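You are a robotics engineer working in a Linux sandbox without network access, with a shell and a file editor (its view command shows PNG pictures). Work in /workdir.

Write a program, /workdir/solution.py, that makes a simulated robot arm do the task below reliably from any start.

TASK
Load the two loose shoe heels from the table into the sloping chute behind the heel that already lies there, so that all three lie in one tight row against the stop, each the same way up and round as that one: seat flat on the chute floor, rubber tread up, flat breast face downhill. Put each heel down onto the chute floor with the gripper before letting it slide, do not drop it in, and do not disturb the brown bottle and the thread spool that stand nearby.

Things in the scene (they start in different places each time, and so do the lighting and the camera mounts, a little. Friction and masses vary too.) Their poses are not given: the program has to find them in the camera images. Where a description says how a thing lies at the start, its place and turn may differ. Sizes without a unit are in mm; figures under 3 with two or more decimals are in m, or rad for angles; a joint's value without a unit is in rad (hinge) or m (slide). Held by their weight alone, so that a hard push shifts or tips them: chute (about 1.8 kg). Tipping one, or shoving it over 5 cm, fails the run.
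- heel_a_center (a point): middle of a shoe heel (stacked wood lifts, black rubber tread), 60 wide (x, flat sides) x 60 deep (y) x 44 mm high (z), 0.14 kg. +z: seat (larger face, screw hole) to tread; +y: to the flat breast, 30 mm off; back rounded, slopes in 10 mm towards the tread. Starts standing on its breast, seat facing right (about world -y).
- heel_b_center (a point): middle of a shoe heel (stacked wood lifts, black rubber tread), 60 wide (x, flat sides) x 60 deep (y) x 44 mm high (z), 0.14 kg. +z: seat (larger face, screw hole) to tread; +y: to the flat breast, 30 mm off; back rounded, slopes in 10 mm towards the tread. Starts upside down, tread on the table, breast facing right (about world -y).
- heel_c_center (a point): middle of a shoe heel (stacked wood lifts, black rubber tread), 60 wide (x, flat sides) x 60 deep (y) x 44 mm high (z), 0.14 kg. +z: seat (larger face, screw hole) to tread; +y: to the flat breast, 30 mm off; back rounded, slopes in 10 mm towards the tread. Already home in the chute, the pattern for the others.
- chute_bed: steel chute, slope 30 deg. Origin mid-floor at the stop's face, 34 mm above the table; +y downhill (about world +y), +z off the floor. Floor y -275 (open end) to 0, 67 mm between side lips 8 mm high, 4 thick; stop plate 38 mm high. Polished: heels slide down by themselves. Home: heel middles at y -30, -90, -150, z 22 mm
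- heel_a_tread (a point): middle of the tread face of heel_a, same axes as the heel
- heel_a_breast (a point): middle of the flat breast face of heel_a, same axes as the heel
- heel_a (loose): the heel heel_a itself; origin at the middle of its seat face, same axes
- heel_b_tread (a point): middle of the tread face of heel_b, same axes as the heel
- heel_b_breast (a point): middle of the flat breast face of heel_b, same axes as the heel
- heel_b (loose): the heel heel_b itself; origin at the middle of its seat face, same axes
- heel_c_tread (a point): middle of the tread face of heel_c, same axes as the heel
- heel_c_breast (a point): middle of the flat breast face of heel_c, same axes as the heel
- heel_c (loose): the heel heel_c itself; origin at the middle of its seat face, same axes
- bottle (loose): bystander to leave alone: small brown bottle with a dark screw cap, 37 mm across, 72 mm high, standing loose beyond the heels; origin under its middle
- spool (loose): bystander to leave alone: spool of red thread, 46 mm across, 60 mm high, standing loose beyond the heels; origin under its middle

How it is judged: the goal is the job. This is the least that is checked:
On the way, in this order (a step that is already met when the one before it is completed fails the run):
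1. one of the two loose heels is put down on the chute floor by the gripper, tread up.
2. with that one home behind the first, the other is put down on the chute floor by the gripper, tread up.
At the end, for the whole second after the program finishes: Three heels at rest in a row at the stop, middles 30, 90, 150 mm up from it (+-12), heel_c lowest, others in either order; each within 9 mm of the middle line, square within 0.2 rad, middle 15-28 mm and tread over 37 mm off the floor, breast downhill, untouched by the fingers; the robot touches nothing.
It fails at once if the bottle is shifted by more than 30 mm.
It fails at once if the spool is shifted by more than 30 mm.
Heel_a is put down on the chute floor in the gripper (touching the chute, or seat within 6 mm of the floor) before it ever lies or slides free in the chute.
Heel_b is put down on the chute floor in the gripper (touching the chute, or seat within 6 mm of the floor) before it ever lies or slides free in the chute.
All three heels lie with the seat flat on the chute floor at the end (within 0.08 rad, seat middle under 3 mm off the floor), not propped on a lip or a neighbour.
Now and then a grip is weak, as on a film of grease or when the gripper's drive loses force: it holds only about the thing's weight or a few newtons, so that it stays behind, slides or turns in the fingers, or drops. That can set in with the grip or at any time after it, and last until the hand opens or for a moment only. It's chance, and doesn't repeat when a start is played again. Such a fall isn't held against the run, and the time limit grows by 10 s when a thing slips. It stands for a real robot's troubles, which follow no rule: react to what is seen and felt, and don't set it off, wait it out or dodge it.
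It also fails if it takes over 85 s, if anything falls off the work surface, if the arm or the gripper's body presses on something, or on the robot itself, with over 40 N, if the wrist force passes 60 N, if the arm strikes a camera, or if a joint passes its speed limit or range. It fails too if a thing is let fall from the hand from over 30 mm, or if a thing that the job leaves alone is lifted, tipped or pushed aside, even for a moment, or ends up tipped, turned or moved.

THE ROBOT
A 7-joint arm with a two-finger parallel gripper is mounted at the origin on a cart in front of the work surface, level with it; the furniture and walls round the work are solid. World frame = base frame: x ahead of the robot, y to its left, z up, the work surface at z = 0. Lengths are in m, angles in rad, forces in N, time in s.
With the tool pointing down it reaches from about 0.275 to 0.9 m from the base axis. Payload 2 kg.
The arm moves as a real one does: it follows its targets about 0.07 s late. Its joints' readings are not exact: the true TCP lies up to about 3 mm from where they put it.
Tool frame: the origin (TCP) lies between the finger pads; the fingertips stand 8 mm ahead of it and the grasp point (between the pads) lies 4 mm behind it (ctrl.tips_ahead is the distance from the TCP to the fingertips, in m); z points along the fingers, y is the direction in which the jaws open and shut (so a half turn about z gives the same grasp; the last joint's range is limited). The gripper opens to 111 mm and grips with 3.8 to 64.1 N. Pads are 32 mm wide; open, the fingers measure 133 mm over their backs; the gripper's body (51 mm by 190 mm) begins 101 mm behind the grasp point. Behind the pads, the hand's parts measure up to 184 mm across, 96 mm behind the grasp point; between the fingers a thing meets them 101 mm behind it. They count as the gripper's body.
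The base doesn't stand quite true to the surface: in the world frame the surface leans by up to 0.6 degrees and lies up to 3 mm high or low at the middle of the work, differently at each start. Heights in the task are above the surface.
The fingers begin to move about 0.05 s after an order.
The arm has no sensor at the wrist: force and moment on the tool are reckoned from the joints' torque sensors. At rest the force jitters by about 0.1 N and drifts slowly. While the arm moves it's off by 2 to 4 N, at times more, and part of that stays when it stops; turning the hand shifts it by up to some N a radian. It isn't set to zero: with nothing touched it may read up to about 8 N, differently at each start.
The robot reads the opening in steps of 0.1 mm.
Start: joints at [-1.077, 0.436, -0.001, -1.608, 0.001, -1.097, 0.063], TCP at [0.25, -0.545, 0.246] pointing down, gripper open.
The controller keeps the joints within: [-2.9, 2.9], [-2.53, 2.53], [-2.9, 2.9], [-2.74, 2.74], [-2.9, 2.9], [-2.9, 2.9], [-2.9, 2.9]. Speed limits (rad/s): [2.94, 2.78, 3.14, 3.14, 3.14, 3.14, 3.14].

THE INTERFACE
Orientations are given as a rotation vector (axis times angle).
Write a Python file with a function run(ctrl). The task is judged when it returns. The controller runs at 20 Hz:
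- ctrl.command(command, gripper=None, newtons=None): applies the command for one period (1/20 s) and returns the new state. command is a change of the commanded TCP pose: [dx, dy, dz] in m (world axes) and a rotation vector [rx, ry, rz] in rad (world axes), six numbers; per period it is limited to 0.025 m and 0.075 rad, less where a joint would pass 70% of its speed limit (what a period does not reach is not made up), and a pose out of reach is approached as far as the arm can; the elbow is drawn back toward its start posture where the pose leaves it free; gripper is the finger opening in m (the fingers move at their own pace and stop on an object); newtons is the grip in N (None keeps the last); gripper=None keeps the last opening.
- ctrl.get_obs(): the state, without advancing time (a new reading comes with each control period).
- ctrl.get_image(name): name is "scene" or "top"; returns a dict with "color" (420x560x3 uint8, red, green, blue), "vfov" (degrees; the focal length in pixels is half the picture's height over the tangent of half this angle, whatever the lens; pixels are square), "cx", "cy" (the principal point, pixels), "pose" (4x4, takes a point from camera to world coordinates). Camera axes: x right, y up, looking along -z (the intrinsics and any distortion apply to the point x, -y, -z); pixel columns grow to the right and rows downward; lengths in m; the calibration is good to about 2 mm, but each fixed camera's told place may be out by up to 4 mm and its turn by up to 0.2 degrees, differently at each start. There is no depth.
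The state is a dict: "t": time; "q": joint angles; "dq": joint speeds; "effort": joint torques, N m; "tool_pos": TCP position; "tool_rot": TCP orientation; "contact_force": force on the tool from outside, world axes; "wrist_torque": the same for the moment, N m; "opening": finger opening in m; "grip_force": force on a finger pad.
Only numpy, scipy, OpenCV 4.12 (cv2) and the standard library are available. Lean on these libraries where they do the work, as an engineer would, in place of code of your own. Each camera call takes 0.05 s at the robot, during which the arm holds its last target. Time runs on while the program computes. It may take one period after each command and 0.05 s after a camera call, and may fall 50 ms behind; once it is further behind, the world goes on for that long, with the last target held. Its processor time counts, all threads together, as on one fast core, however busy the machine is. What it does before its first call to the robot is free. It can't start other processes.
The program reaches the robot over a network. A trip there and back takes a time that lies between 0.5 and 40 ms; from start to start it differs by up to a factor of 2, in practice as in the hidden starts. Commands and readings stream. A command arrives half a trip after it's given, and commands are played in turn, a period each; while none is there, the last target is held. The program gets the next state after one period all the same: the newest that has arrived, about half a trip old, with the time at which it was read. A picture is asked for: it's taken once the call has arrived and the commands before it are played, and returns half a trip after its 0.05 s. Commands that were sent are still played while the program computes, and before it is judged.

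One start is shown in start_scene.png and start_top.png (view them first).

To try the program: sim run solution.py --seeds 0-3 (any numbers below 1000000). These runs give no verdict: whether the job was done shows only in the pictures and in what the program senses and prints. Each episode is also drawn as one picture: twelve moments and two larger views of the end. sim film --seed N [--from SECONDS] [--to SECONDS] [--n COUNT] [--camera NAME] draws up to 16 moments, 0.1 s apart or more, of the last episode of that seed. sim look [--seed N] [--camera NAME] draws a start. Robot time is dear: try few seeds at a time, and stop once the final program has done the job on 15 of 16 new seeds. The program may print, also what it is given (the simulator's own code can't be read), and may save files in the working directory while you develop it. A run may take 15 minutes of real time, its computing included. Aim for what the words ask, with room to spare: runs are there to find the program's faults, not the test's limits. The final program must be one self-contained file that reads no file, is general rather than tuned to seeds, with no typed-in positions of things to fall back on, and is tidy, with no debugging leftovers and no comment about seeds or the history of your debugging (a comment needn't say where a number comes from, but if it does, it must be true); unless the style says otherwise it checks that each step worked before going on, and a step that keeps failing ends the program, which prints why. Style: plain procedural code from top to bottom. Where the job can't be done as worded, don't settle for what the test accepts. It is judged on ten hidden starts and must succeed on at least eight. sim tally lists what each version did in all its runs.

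View /workdir/start_scene.png

View /workdir/start_top.png

```bash
cd /workdir; ls -la; sim --help; sim run --help; sim look --help; sim film --help; nproc; python3 -c "import cv2,scipy,numpy;print(cv2.__version__,scipy.__version__,numpy.__version__)"; pip list 2>/dev/null
```

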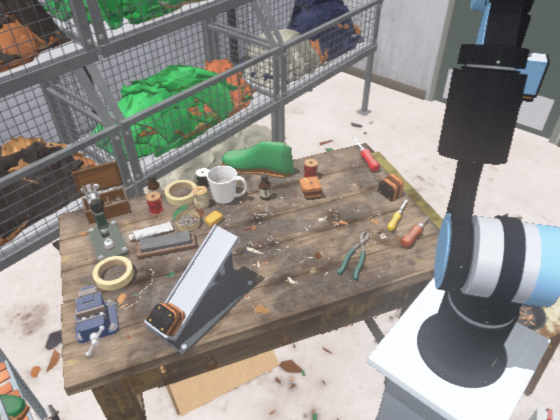

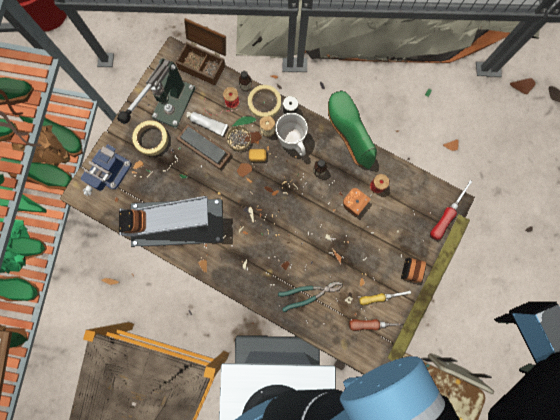

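```text
total 836
drwxr-xr-x  3 agent agent   4096 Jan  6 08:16 .
drwxr-xr-x 23 root  root    4096 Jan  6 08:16 ..
drwxr-xr-x  2 agent agent   4096 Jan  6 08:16 pics
-rw-r--r--  1 agent agent 399358 Jan  1  1970 start_scene.png
-rw-r--r--  1 agent agent 441675 Jan  1  1970 start_top.png
usage: sim [-h] {run,look,film,tally} ...

positional arguments:
  {run,look,film,tally}

options:
  -h, --help            show this help message and exit
usage: sim run [-h] [--seeds SEEDS] [--film] program

positional arguments:
  program

options:
  -h, --help     show this help message and exit
  --seeds SEEDS
  --film
usage: sim look [-h] [--seed SEED] [--camera CAMERA]

options:
  -h, --help       show this help message and exit
  --seed SEED
  --camera CAMERA
usage: sim film [-h] [--seed SEED] [--from START] [--to STOP] [--n N]
                [--camera CAMERA]

options:
  -h, --help       show this help message and exit
  --seed SEED
  --from START
  --to STOP
  --n N
  --camera CAMERA
4
4.12.0 1.16.1 2.3.5
```

```bash
cd /workdir; mkdir -p data; cat > grab.py <<'E'
import numpy as np, pickle, time, os
def run(ctrl):
    o=ctrl.get_obs()
    d={n:ctrl.get_image(n) for n in ("scene","top")}
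    d2={n:ctrl.get_image(n) for n in ("scene","top")}
    k=len(os.listdir('data'))
    pickle.dump((o,d,d2),open('data/s%d.pkl'%k,'wb'))
    print(k,o,[a for a in dir(ctrl) if a[0]!='_'],ctrl.tips_ahead)
    for n in d: print(n,{a:b for a,b in d[n].items() if a!='color'})
E
time sim run grab.py --seeds 0-1; ls -R . | head -30; sim look --seed 2; sim tally
```

```text
seed 0: ran (1.52 s)
  peaks (forces smoothed over 0.04 s; joint_speed as a share of its limit): {'wrist_N': 0.02, 'joint_speed': 0.0}
  printed:
    1 {'t': 0.0, 'q': array([-1.07659941e+00,  4.36965968e-01, -1.12707867e-03, -1.60900449e+00,
            7.24954633e-04, -1.09713408e+00,  6.30049859e-02]), 'dq': array([-0.00088559, -0.00046858, -0.00085553, -0.00011898,  0.00017303,
            0.00180159,  0.00055286]), 'effort': array([ -2.20097606, -41.91471653,  -4.02189212,  16.63876785,
            -1.64145578,   0.58386963,   0.12973298]), 'tool_pos': array([ 0.24989257, -0.54496283,  0.24576227]), 'tool_rot': array([-2.64335622e+00,  1.69609345e+00,  1.94662515e-03]), 'contact_force': array([ 2.18695564,  2.96394476, -4.88554604]), 'wrist_torque': array([ 0.47290268, -0.14490864,  0.12239186]), 'grip_force': 0.0, 'opening': 0.11114199999999999} ['MotionError', 'command', 'get_image', 'get_obs', 'tips_ahead'] 0.008
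    scene {'vfov': 47.49889393216494, 'cx': 274.2065563968311, 'cy': 213.5738214992802, 'pose': array([[-0.76239299,  0.43447949, -0.479567  , -0.08635754],
           [-0.64671131, -0.53771034,  0.54095477,  0.70525455],
           [-0.02283438,  0.72256153,  0.6909294 ,  0.98517496],
           [ 0.        ,  0.        ,  0.        ,  1.        ]])}
    top {'vfov': 48.304886554873725, 'cx': 278.37801671128847, 'cy': 209.86684713819537, 'pose': array([[ 0.00401215,  0.98353253, -0.18068665,  0.33765844],
           [-0.99998729,  0.00339465, -0.00372664,  0.02015342],
           [-0.0030519 ,  0.18069931,  0.98353365,  1.37532256],
           [ 0.        ,  0.        ,  0.        ,  1.        ]])}
seed 1: ran (1.52 s)
  peaks (forces smoothed over 0.04 s; joint_speed as a share of its limit): {'wrist_N': 0.02, 'joint_speed': 0.0}
  printed:
    0 {'t': 0.0, 'q': array([-1.07660672e+00,  4.36970301e-01, -1.13554311e-03, -1.60900671e+00,
            7.16784362e-04, -1.09712092e+00,  6.29986871e-02]), 'dq': array([-8.16390411e-04, -6.09210570e-05,  1.00613186e-03,  8.37812604e-04,
            7.52433462e-04,  5.72655656e-04,  2.55805663e-04]), 'effort': array([ 1.17177501e+00, -4.02063784e+01, -1.54129169e+00,  1.33208292e+01,
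           -4.77734799e-01, -4.26988620e-01, -2.63772735e-02]), 'tool_pos': array([ 0.24988321, -0.54497016,  0.24575966]), 'tool_rot': array([-2.64336269e+00,  1.69610686e+00,  1.94583532e-03]), 'contact_force': array([ 0.09896967, -3.70927886, -1.28364625]), 'wrist_torque': array([ 0.01446617,  0.00361256, -0.02792871]), 'grip_force': 0.0, 'opening': 0.11114199999999999} ['MotionError', 'command', 'get_image', 'get_obs', 'tips_ahead'] 0.008
    scene {'vfov': 47.49889393216494, 'cx': 274.2065563968311, 'cy': 213.5738214992802, 'pose': array([[-0.73242889,  0.47201982, -0.49065795, -0.06306146],
           [-0.68083822, -0.50492884,  0.53057157,  0.72906712],
           [ 0.00269295,  0.72266462,  0.6911936 ,  0.98779628],
           [ 0.        ,  0.        ,  0.        ,  1.        ]])}
    top {'vfov': 48.304886554873725, 'cx': 278.37801671128847, 'cy': 209.86684713819537, 'pose': array([[-0.01911496,  0.98875773, -0.14829961,  0.35101806],
           [-0.99980077, -0.01805042,  0.00852103,  0.01711309],
           [ 0.00574837,  0.14843294,  0.98890577,  1.37132187],
           [ 0.        ,  0.        ,  0.        ,  1.        ]])}
2 run
.:
data
grab.py
pics
start_scene.png
start_top.png

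./data:
s0.pkl
s1.pkl

./pics:
picture: /workdir/pics/look_1.png
version 1, grab.py: 2 runs, on seeds 0-1; peak wrist force 0 N, highest fall 0 mm, largest shift of a thing to be left alone 0 mm
The program as it stands hasn't run.

real	1m25.809s
user	0m0.031s
sys	0m0.010s
```

```bash
cd /workdir; rm data/*; cat > grab.py <<'E'
import numpy as np, pickle
def run(ctrl):
    o=ctrl.get_obs()
    ds=[{n:ctrl.get_image(n) for n in ("scene","top")} for i in range(3)]
    k=int(abs(ds[0]['top']['pose'][0,3])*1e6)
    pickle.dump((o,ds),open('data/s%d.pkl'%k,'wb'))
    print(k)
E
time sim run grab.py --seeds 0-11 | grep -v peaks
```

View /workdir/pics/look_1.png

```text
seed 0: ran (1.62 s)
  printed:
    337658
seed 1: ran (1.64 s)
  printed:
    351018
seed 2: ran (1.68 s, 0.05 s of it while the program computed)
  printed:
    321732
seed 3: ran (1.63 s)
  printed:
    325880
seed 4: ran (1.63 s)
  printed:
    349491
seed 5: ran (1.62 s)
  printed:
    315501
seed 6: ran (1.78 s, 0.14 s of it while the program computed)
  printed:
    333871
seed 7: ran (1.63 s)
  printed:
    335091
seed 8: ran (1.63 s)
  printed:
    318982
seed 9: ran (1.63 s)
  printed:
    320941
seed 10: ran (1.63 s)
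  printed:
    337227
seed 11: ran (1.63 s)
  printed:
    311939
12 run

real	0m54.209s
user	0m0.032s
sys	0m0.008s
```

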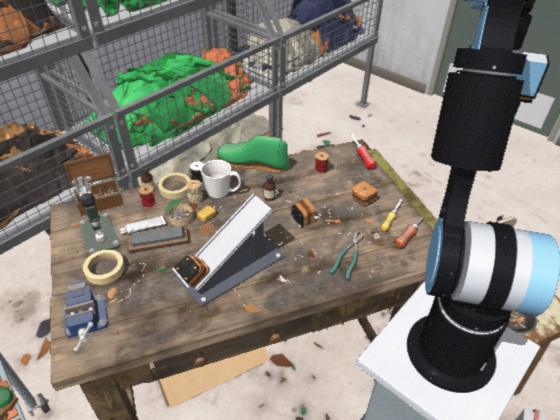

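```bash
cd /workdir; i=0; for k in 337658 351018 321732 325880 349491 315501 333871 335091 318982 320941 337227 311939; do mv data/s$k.pkl data/d$i.pkl; i=$((i+1)); done
cat > mont.py <<'E'
import pickle,numpy as np,cv2
for cam,box in (('top',(60,60,480,380)),('scene',(40,100,460,380))):
    ims=[]
    for i in range(12):
        o,ds=pickle.load(open(f'data/d{i}.pkl','rb'))
        im=ds[0][cam]['color'][box[1]:box[3],box[0]:box[2],::-1]
        ims.append(cv2.resize(im,None,fx=1.3,fy=1.3,interpolation=cv2.INTER_CUBIC))
    cv2.imwrite(f'pics/m_{cam}.png',np.vstack([np.hstack(ims[r*3:r*3+3]) for r in range(4)]))
    print(np.std(ds[0][cam]['color'].astype(float)-ds[1][cam]['color'])/1.41)
E
python3 mont.py
```

View /workdir/pics/m_top.png

View /workdir/pics/m_scene.png

```text
2.6805707004013413
1.892815449939552
```

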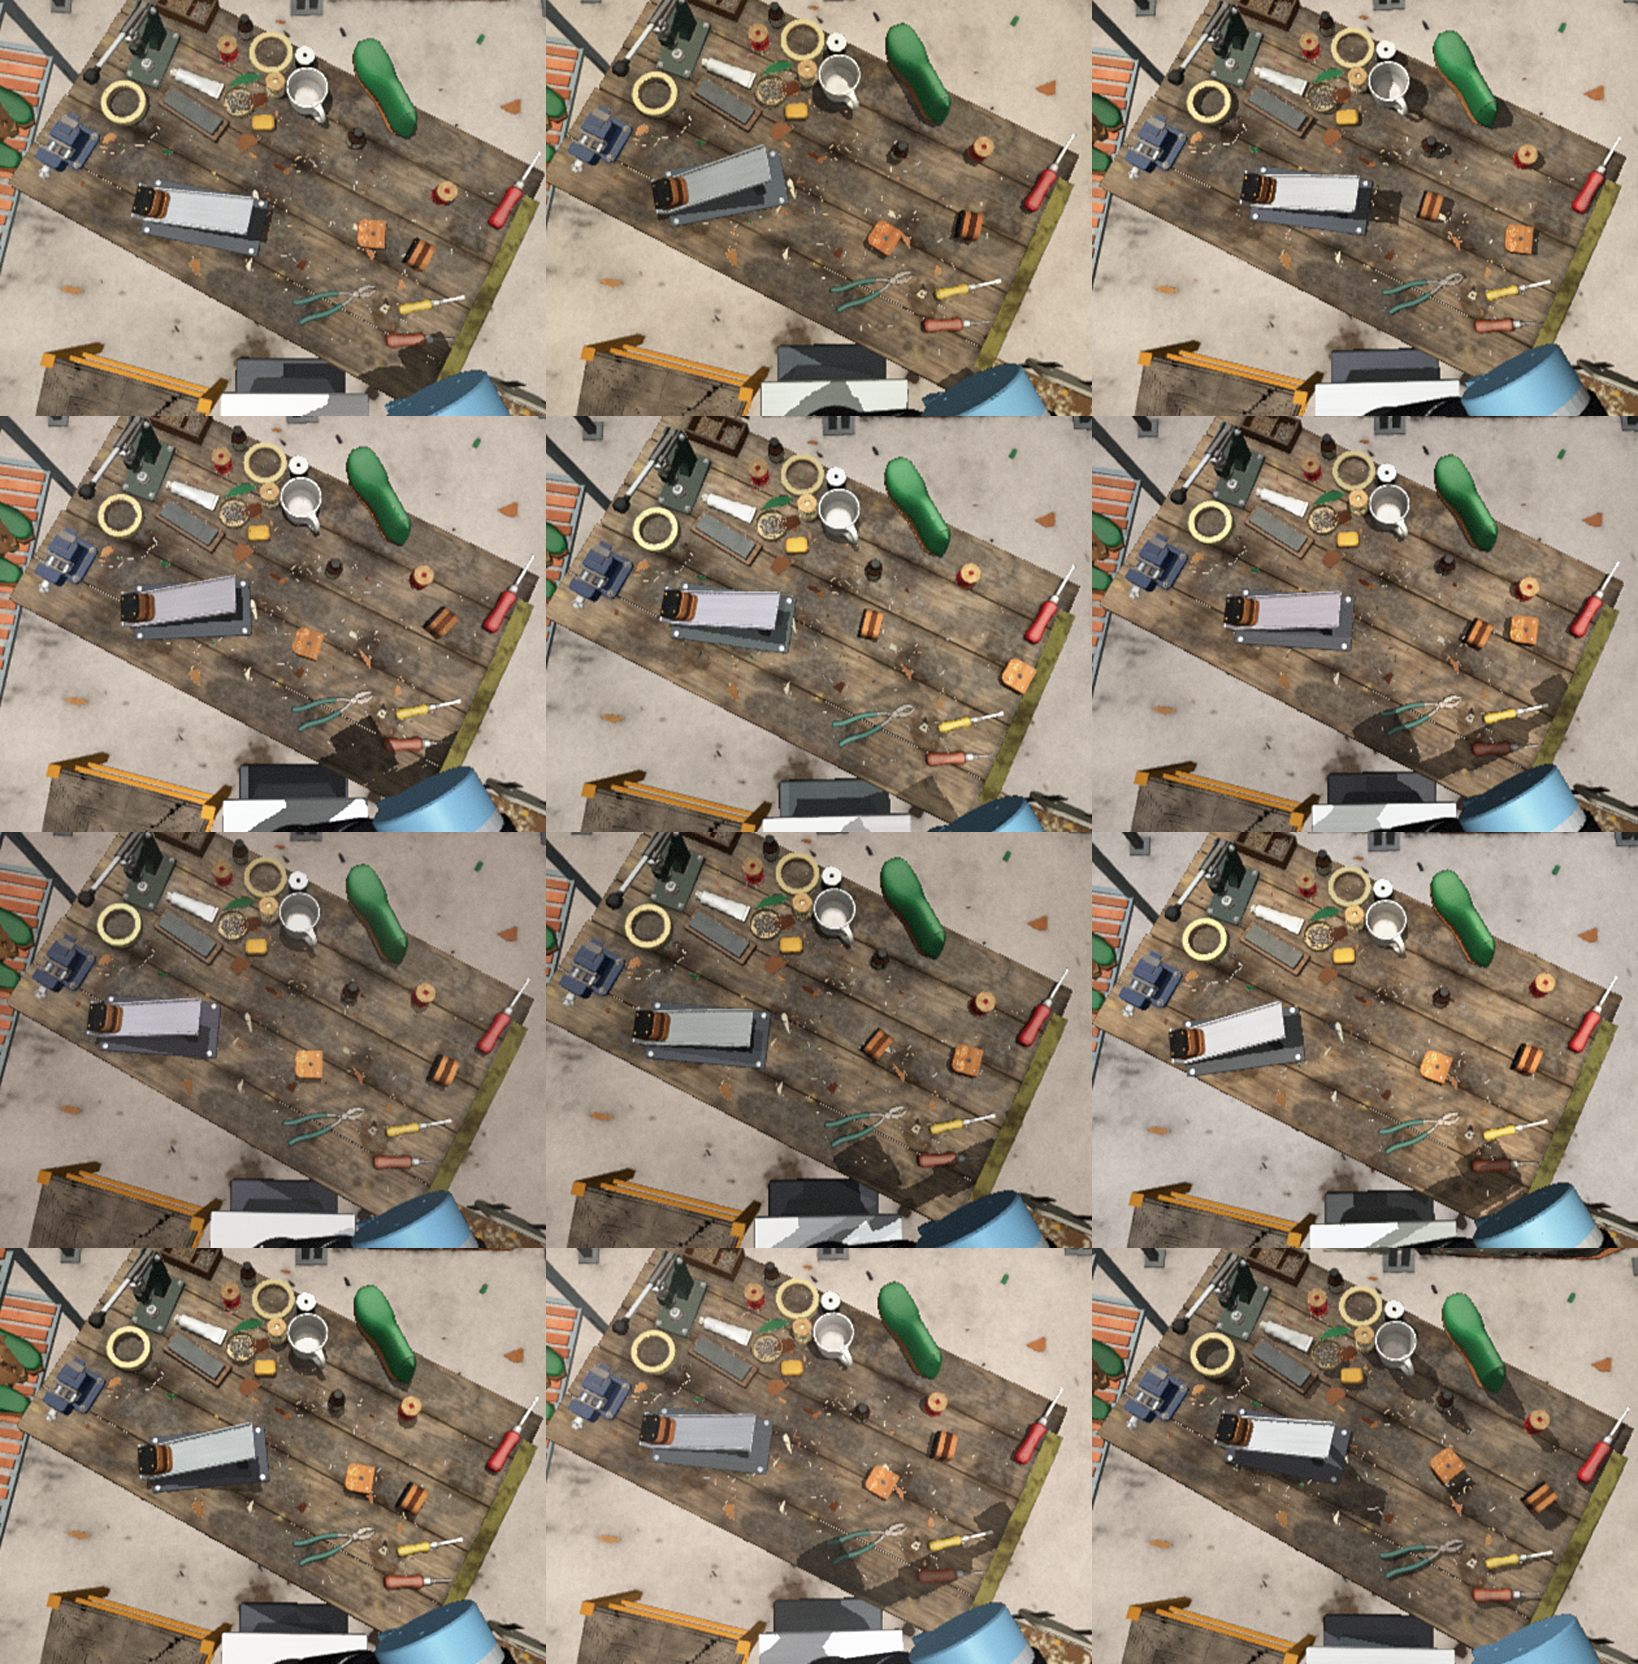

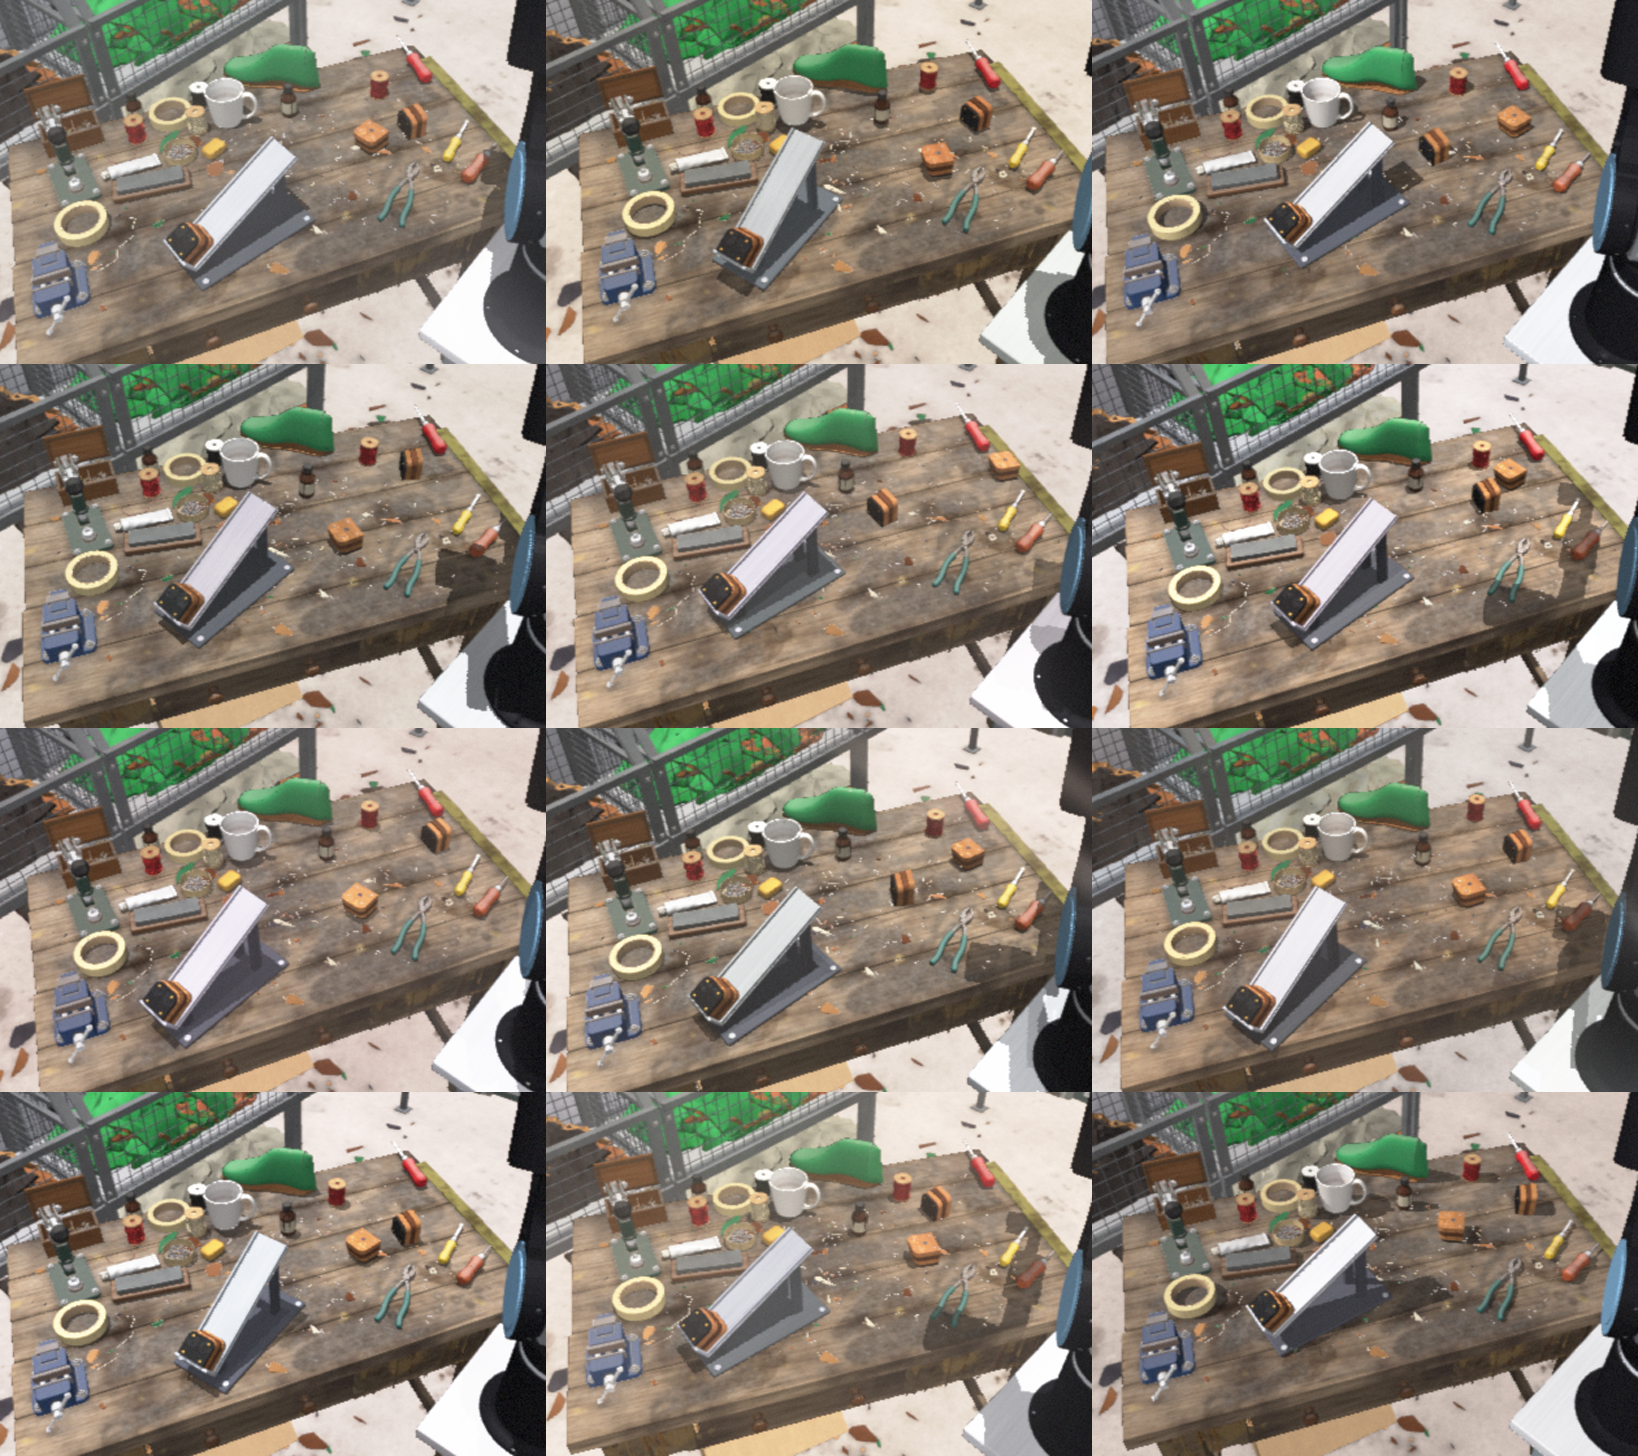

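```bash
cd /workdir; cat > util.py <<'E'
import pickle,numpy as np,cv2
def load(i):
    o,ds=pickle.load(open(f'data/d{i}.pkl','rb'))
    out={}
    for n in ('top','scene'):
        d=dict(ds[0][n]); d['color']=np.mean([x[n]['color'] for x in ds],0).astype(np.float32); out[n]=d
    return out
def proj(c,P):
    T=c['pose'];p=(P-T[:3,3])@T[:3,:3];f=210/np.tan(np.radians(c['vfov'])/2)
    return np.stack([c['cx']+f*p[...,0]/-p[...,2],c['cy']-f*p[...,1]/-p[...,2]],-1)
def ortho(c,z,x0=.1,x1=1.0,y0=-.65,y1=.7,s=.001):
    X,Y=np.meshgrid(np.arange(x1,x0,-s),np.arange(y1,y0,-s),indexing='ij')
    uv=proj(c,np.stack([X,Y,X*0+z],-1)).astype(np.float32)
    return cv2.remap(c['color'],uv[...,0],uv[...,1],cv2.INTER_CUBIC)
E
cat > v.py <<'E'
from util import *
d=load(4)
ims=[]
for n in d:
    im=np.clip(ortho(d[n],0),0,255).astype(np.uint8)[...,::-1].copy()
    for x in np.arange(.1,1.01,.1): cv2.line(im,(0,int((1-x)*1000)),(2000,int((1-x)*1000)),(255,255,0),1);cv2.putText(im,'%.1f'%x,(0,int((1-x)*1000)),0,.5,(0,0,255))
    for y in np.arange(-.6,.7,.1): cv2.line(im,(int((.7-y)*1000),0),(int((.7-y)*1000),2000),(255,255,0),1);cv2.putText(im,'%.1f'%y,(int((.7-y)*1000),15),0,.5,(0,0,255))
    ims.append(im)
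cv2.imwrite('pics/o.png',np.vstack(ims))
d=load(0)
z=lambda n,x,y,w,h,f: cv2.resize(d[n]['color'][y:y+h,x:x+w,::-1],None,fx=f,fy=f,interpolation=cv2.INTER_CUBIC)
cv2.imwrite('pics/z.png',np.vstack([np.hstack([z('top',150,180,130,100,6),z('top',310,190,130,100,6)]),np.hstack([z('scene',160,200,130,130,6),z('scene',280,140,130,130,6)])]))
E
python3 v.py
```

View /workdir/pics/o.png

View /workdir/pics/z.png

```text
[ WARN:0@1.398] global loadsave.cpp:1063 imwrite_ Unsupported depth image for selected encoder is fallbacked to CV_8U.
```

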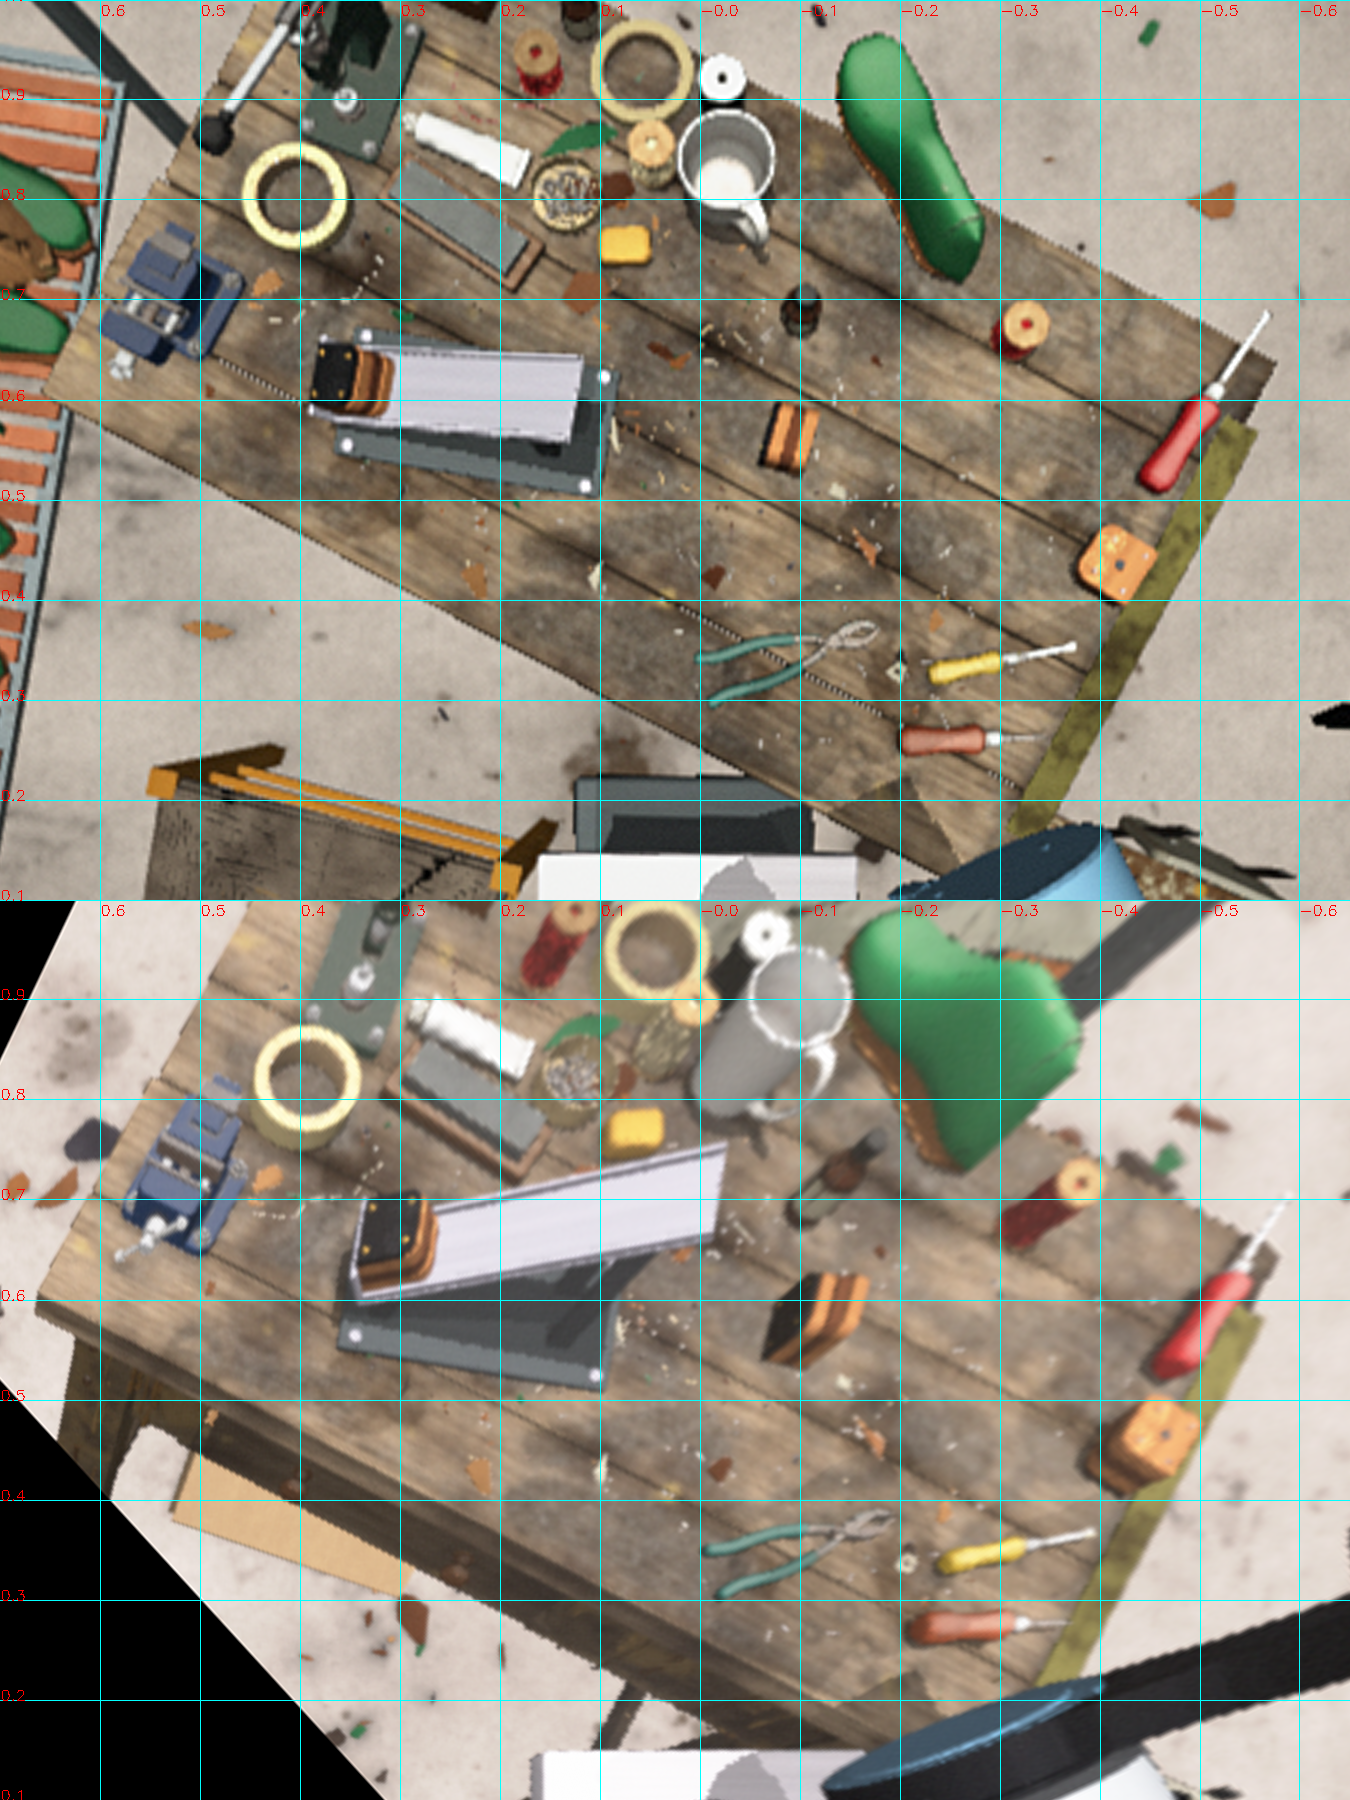

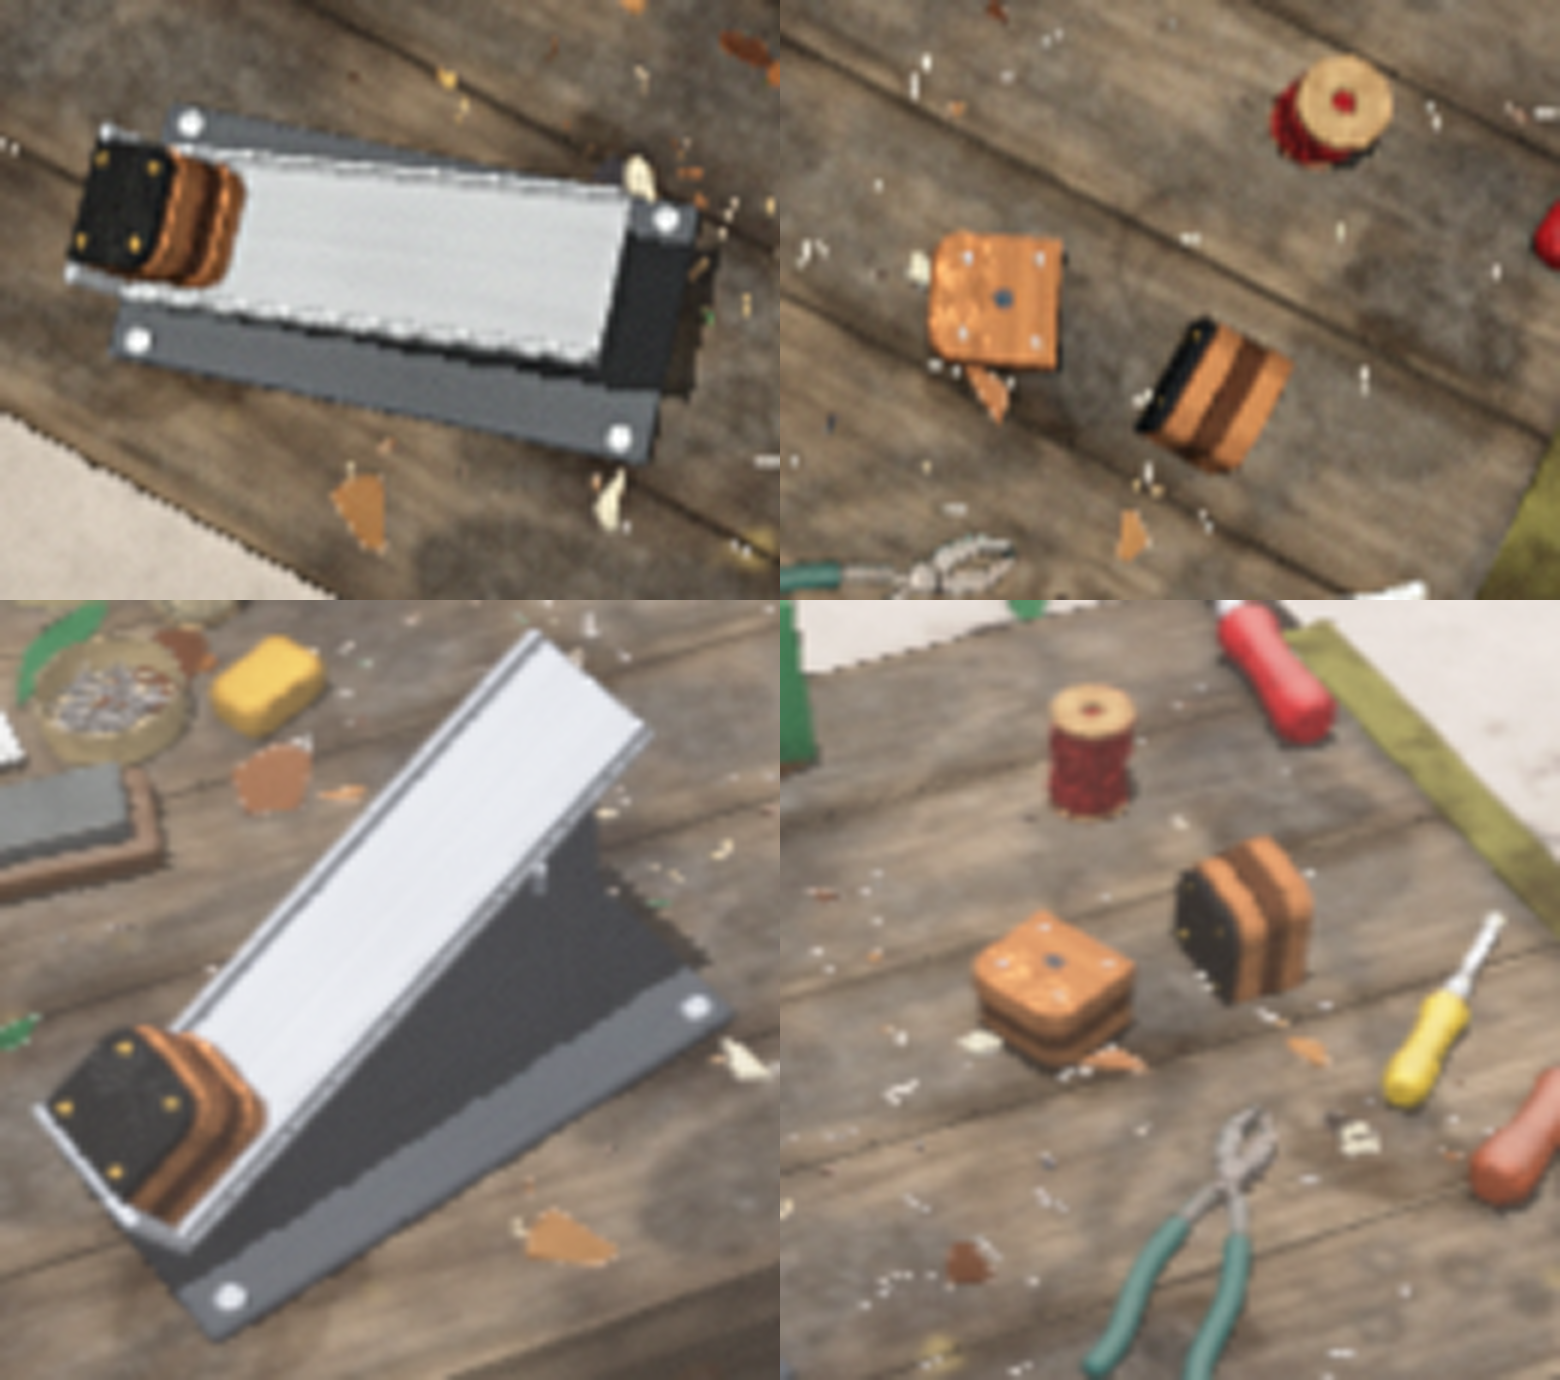

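```bash
cd /workdir; cat > ex.py <<'E'
import numpy as np, pickle
from scipy.spatial.transform import Rotation as R
def run(ctrl):
    o=ctrl.get_obs(); S={'p':o['tool_pos'].copy(),'r':R.from_rotvec(o['tool_rot'])}
    log=[];ims=[]
    def cmd(dp,dr,g=None):
        o=ctrl.command(list(dp)+list(dr),g,30); S['p']=S['p']+dp; S['r']=R.from_rotvec(dr)*S['r']
        log.append((o,S['p'].copy(),S['r'].as_rotvec())); return o
    def move(p,r,g=None):
        dp=np.array(p)-S['p']; dr=(r*S['r'].inv()).as_rotvec()
        n=int(max(np.linalg.norm(dp)/.02,np.linalg.norm(dr)/.06)*1.57)+3
        for w in np.diff((1-np.cos(np.linspace(0,np.pi,n+1)))/2): cmd(dp*w,dr*w,g)
        for i in range(6): o=cmd(np.zeros(3),np.zeros(3),g)
        print(round(o['t'],2),np.round(o['q'],2),np.round((o['tool_pos']-p)*1e3,1),np.round(o['contact_force'],1),o['opening'])
        return o
    def snap(o): ims.append((o,{n:ctrl.get_image(n) for n in('top','scene')}))
    def ori(yaw,phi): return R.from_euler('z',yaw,degrees=True)*R.from_euler('x',phi,degrees=True)*R.from_matrix(np.array([[0,-1,0],[-1,0,0],[0,0,-1.]]).T)
    snap(move([.5,-.2,.25],ori(0,0)))
    snap(move([.5,-.2,.16],ori(0,-45)))
    snap(move([.5,-.2,.16],ori(-40,-45),.06))
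    snap(move([.5,-.2,.16],ori(40,-45),.085))
    snap(move([.5,-.15,.16],ori(0,60),.06))
    snap(move([.5,-.15,.25],ori(0,85),.06))
    snap(move([.5,-.15,.25],ori(0,85),.11))
    snap(move([.5,-.15,.25],ori(-50,60),.06))
    snap(move([.55,.05,.3],ori(0,30)))
    snap(move([.56,.25,.22],ori(0,30)))
    snap(move([.55,.05,.3],ori(0,30)))
    o=move([.45,-.05,.1],ori(0,0),0.03)
    o=move([.45,-.05,.025],ori(0,0))
    f0=o['contact_force']
    for i in range(80):
        o=cmd(np.array([0,0,-.0004]),np.zeros(3)); print(np.round(S['p'][2]*1e3,1),np.round(o['tool_pos'][2]*1e3,1),np.round(o['contact_force']-f0,1))
        if o['contact_force'][2]-f0[2]>7: break
    for i in range(6):
        o=cmd(np.zeros(3),np.zeros(3)); print(np.round(S['p'][2]*1e3,1),np.round(o['tool_pos'][2]*1e3,1),np.round(o['contact_force']-f0,1))
    move([.45,-.05,.1],ori(0,0))
    pickle.dump((log,ims),open('data/ex.pkl','wb'))
E
sim run ex.py --seeds 0
```

```text
seed 0: ran (25.32 s, 0.2 s of it while the program computed)
  peaks (forces smoothed over 0.04 s; joint_speed as a share of its limit): {'wrist_N': 16.58, 'joint_speed': 0.7}
  printed:
    2.1 [-0.32  0.33  0.02 -1.77 -0.01 -1.05  1.27] [-0.4 -1.5  0.9] [ 5.4  2.7 -6.6] 0.11114199999999999
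    3.67 [ 0.42  0.65 -0.4  -2.05 -0.86 -0.76  2.38] [ 0.3 -1.3  2.1] [ 4.1 -0.3 -9.8] 0.11114199999999999
    5.13 [ 0.21  0.81 -0.29 -1.61 -0.41 -1.29  2.45] [0.3 0.3 0.5] [ 5.6 -4.5 -9.8] 0.060024
    7.5 [ 0.    0.39 -0.16 -2.47 -2.14 -0.56  2.85] [1.6 1.1 0.8] [ 2.   1.4 -9.8] 0.085034
    10.56 [-0.95  0.74  0.46 -1.61  0.43 -1.4   0.81] [ 0.6 -9.2  1.5] [ 4.6 -0.   0.5] 0.060024
    11.67 [-1.06  0.87  0.53 -1.48  0.63 -1.75  0.82] [ 0.8 -8.8  2.1] [ 3.9 -1.7  0.8] 0.060024
    12.23 [-1.05  0.87  0.53 -1.48  0.63 -1.75  0.82] [ 0.6 -9.5  1.9] [ 4.5 -1.6  0.6] 0.10992199999999999
    14.05 [-1.    0.34  0.22 -2.03  1.02 -1.04  0.93] [  0.3 -10.1   0.5] [ 6.1 -4.1 -0.1] 0.060024
    15.92 [-0.35  0.31  0.33 -1.67  0.29 -1.24  1.4 ] [  0.3 -11.7   1.7] [ 4.6  2.5 -3.6] 0.060024
    17.28 [ 0.03  0.41  0.31 -1.73  0.3  -0.96  1.67] [  1.8 -11.9   1.4] [ 4.4  1.6 -3.2] 0.060024
    18.65 [-0.22  0.33  0.18 -1.64  0.33 -1.26  1.36] [ 0.2 -8.1  1.7] [ 4.7  1.4 -2.9] 0.060024
    20.17 [ 0.15  0.45 -0.11 -2.1  -0.16 -0.65  1.72] [ 1.  -9.8  2.1] [ 4.5  2.9 -5.9] 0.030012
    20.87 [ 0.17  0.6  -0.14 -2.13 -0.16 -0.46  1.73] [ 2.1 -9.6  4. ] [ 4.6  2.  -5.9] 0.030012
    24.6 29.4 [-0.5  0.1 -0.6]
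    24.2 29.2 [-0.3  0.1 -0.6]
    23.8 28.6 [-0.4  0.3 -0.2]
    23.4 27.6 [-0.3 -0.1 -0.2]
    23.0 26.6 [-0.3  0.1 -0.2]
    22.6 25.6 [-0.2  0.2  0.1]
    22.2 24.8 [0.  0.2 0.5]
    21.8 24.1 [-0.1  0.2  0.5]
    21.4 23.6 [-0.5  0.7  0.2]
    21.0 23.1 [-0.4  0.5  0.8]
    20.6 22.7 [-0.2  0.6  0.8]
    20.2 22.4 [-0.4  0.7  0.4]
    19.8 22.0 [-0.2  0.7  0.4]
    19.4 21.6 [-0.1  0.8  0.1]
    19.0 21.1 [-0.2  0.7  0.1]
    18.6 20.7 [-0.   0.8 -0.2]
    18.2 20.3 [ 0.   0.7 -0.1]
    17.8 19.9 [0.2 1.1 0.1]
    17.4 19.5 [0.2 1.1 0.2]
    17.0 19.1 [0.1 0.9 0.4]
    16.6 18.7 [-0.   0.8  0.5]
    16.2 18.3 [-0.1  1.   0.2]
    15.8 17.9 [-0.   0.9  0.2]
    15.4 17.5 [0.  0.9 0.5]
    15.0 17.1 [-0.   0.8  0.2]
    14.6 16.7 [-0.1  0.7  0.3]
    14.2 16.3 [-0.1  0.9  0.2]
    13.8 15.9 [-0.3  1.   0.1]
    13.4 15.5 [-0.1  1.   0.2]
    13.0 15.1 [-0.1  1.2  0.3]
    12.6 14.7 [-0.1  1.1  0.2]
    12.2 14.3 [-0.1  1.1  0.1]
    11.8 13.9 [0.  1.3 0.2]
    11.4 13.5 [0.2 0.8 0.2]
    11.0 13.1 [-0.   0.9  0.1]
    10.6 12.7 [-0.3  0.9  2.9]
    10.2 12.4 [-1.3  2.6 11. ]
    10.2 12.3 [-2.4  3.9 16.6]
    10.2 12.3 [-2.7  4.  16.5]
    10.2 12.3 [-2.2  3.5 14.4]
    10.2 12.3 [-2.   3.  12.8]
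    10.2 12.4 [-2.   2.8 12.3]
    10.2 12.4 [-2.   2.9 12.7]
    23.82 [ 0.21  0.48 -0.19 -2.08 -0.1  -0.64  1.66] [-0.1 -9.4 -0.6] [ 4.7  1.3 -6.6] 0.030012
seed 0 drawn, picture: /workdir/pics/film_15_0.png
1 run
```

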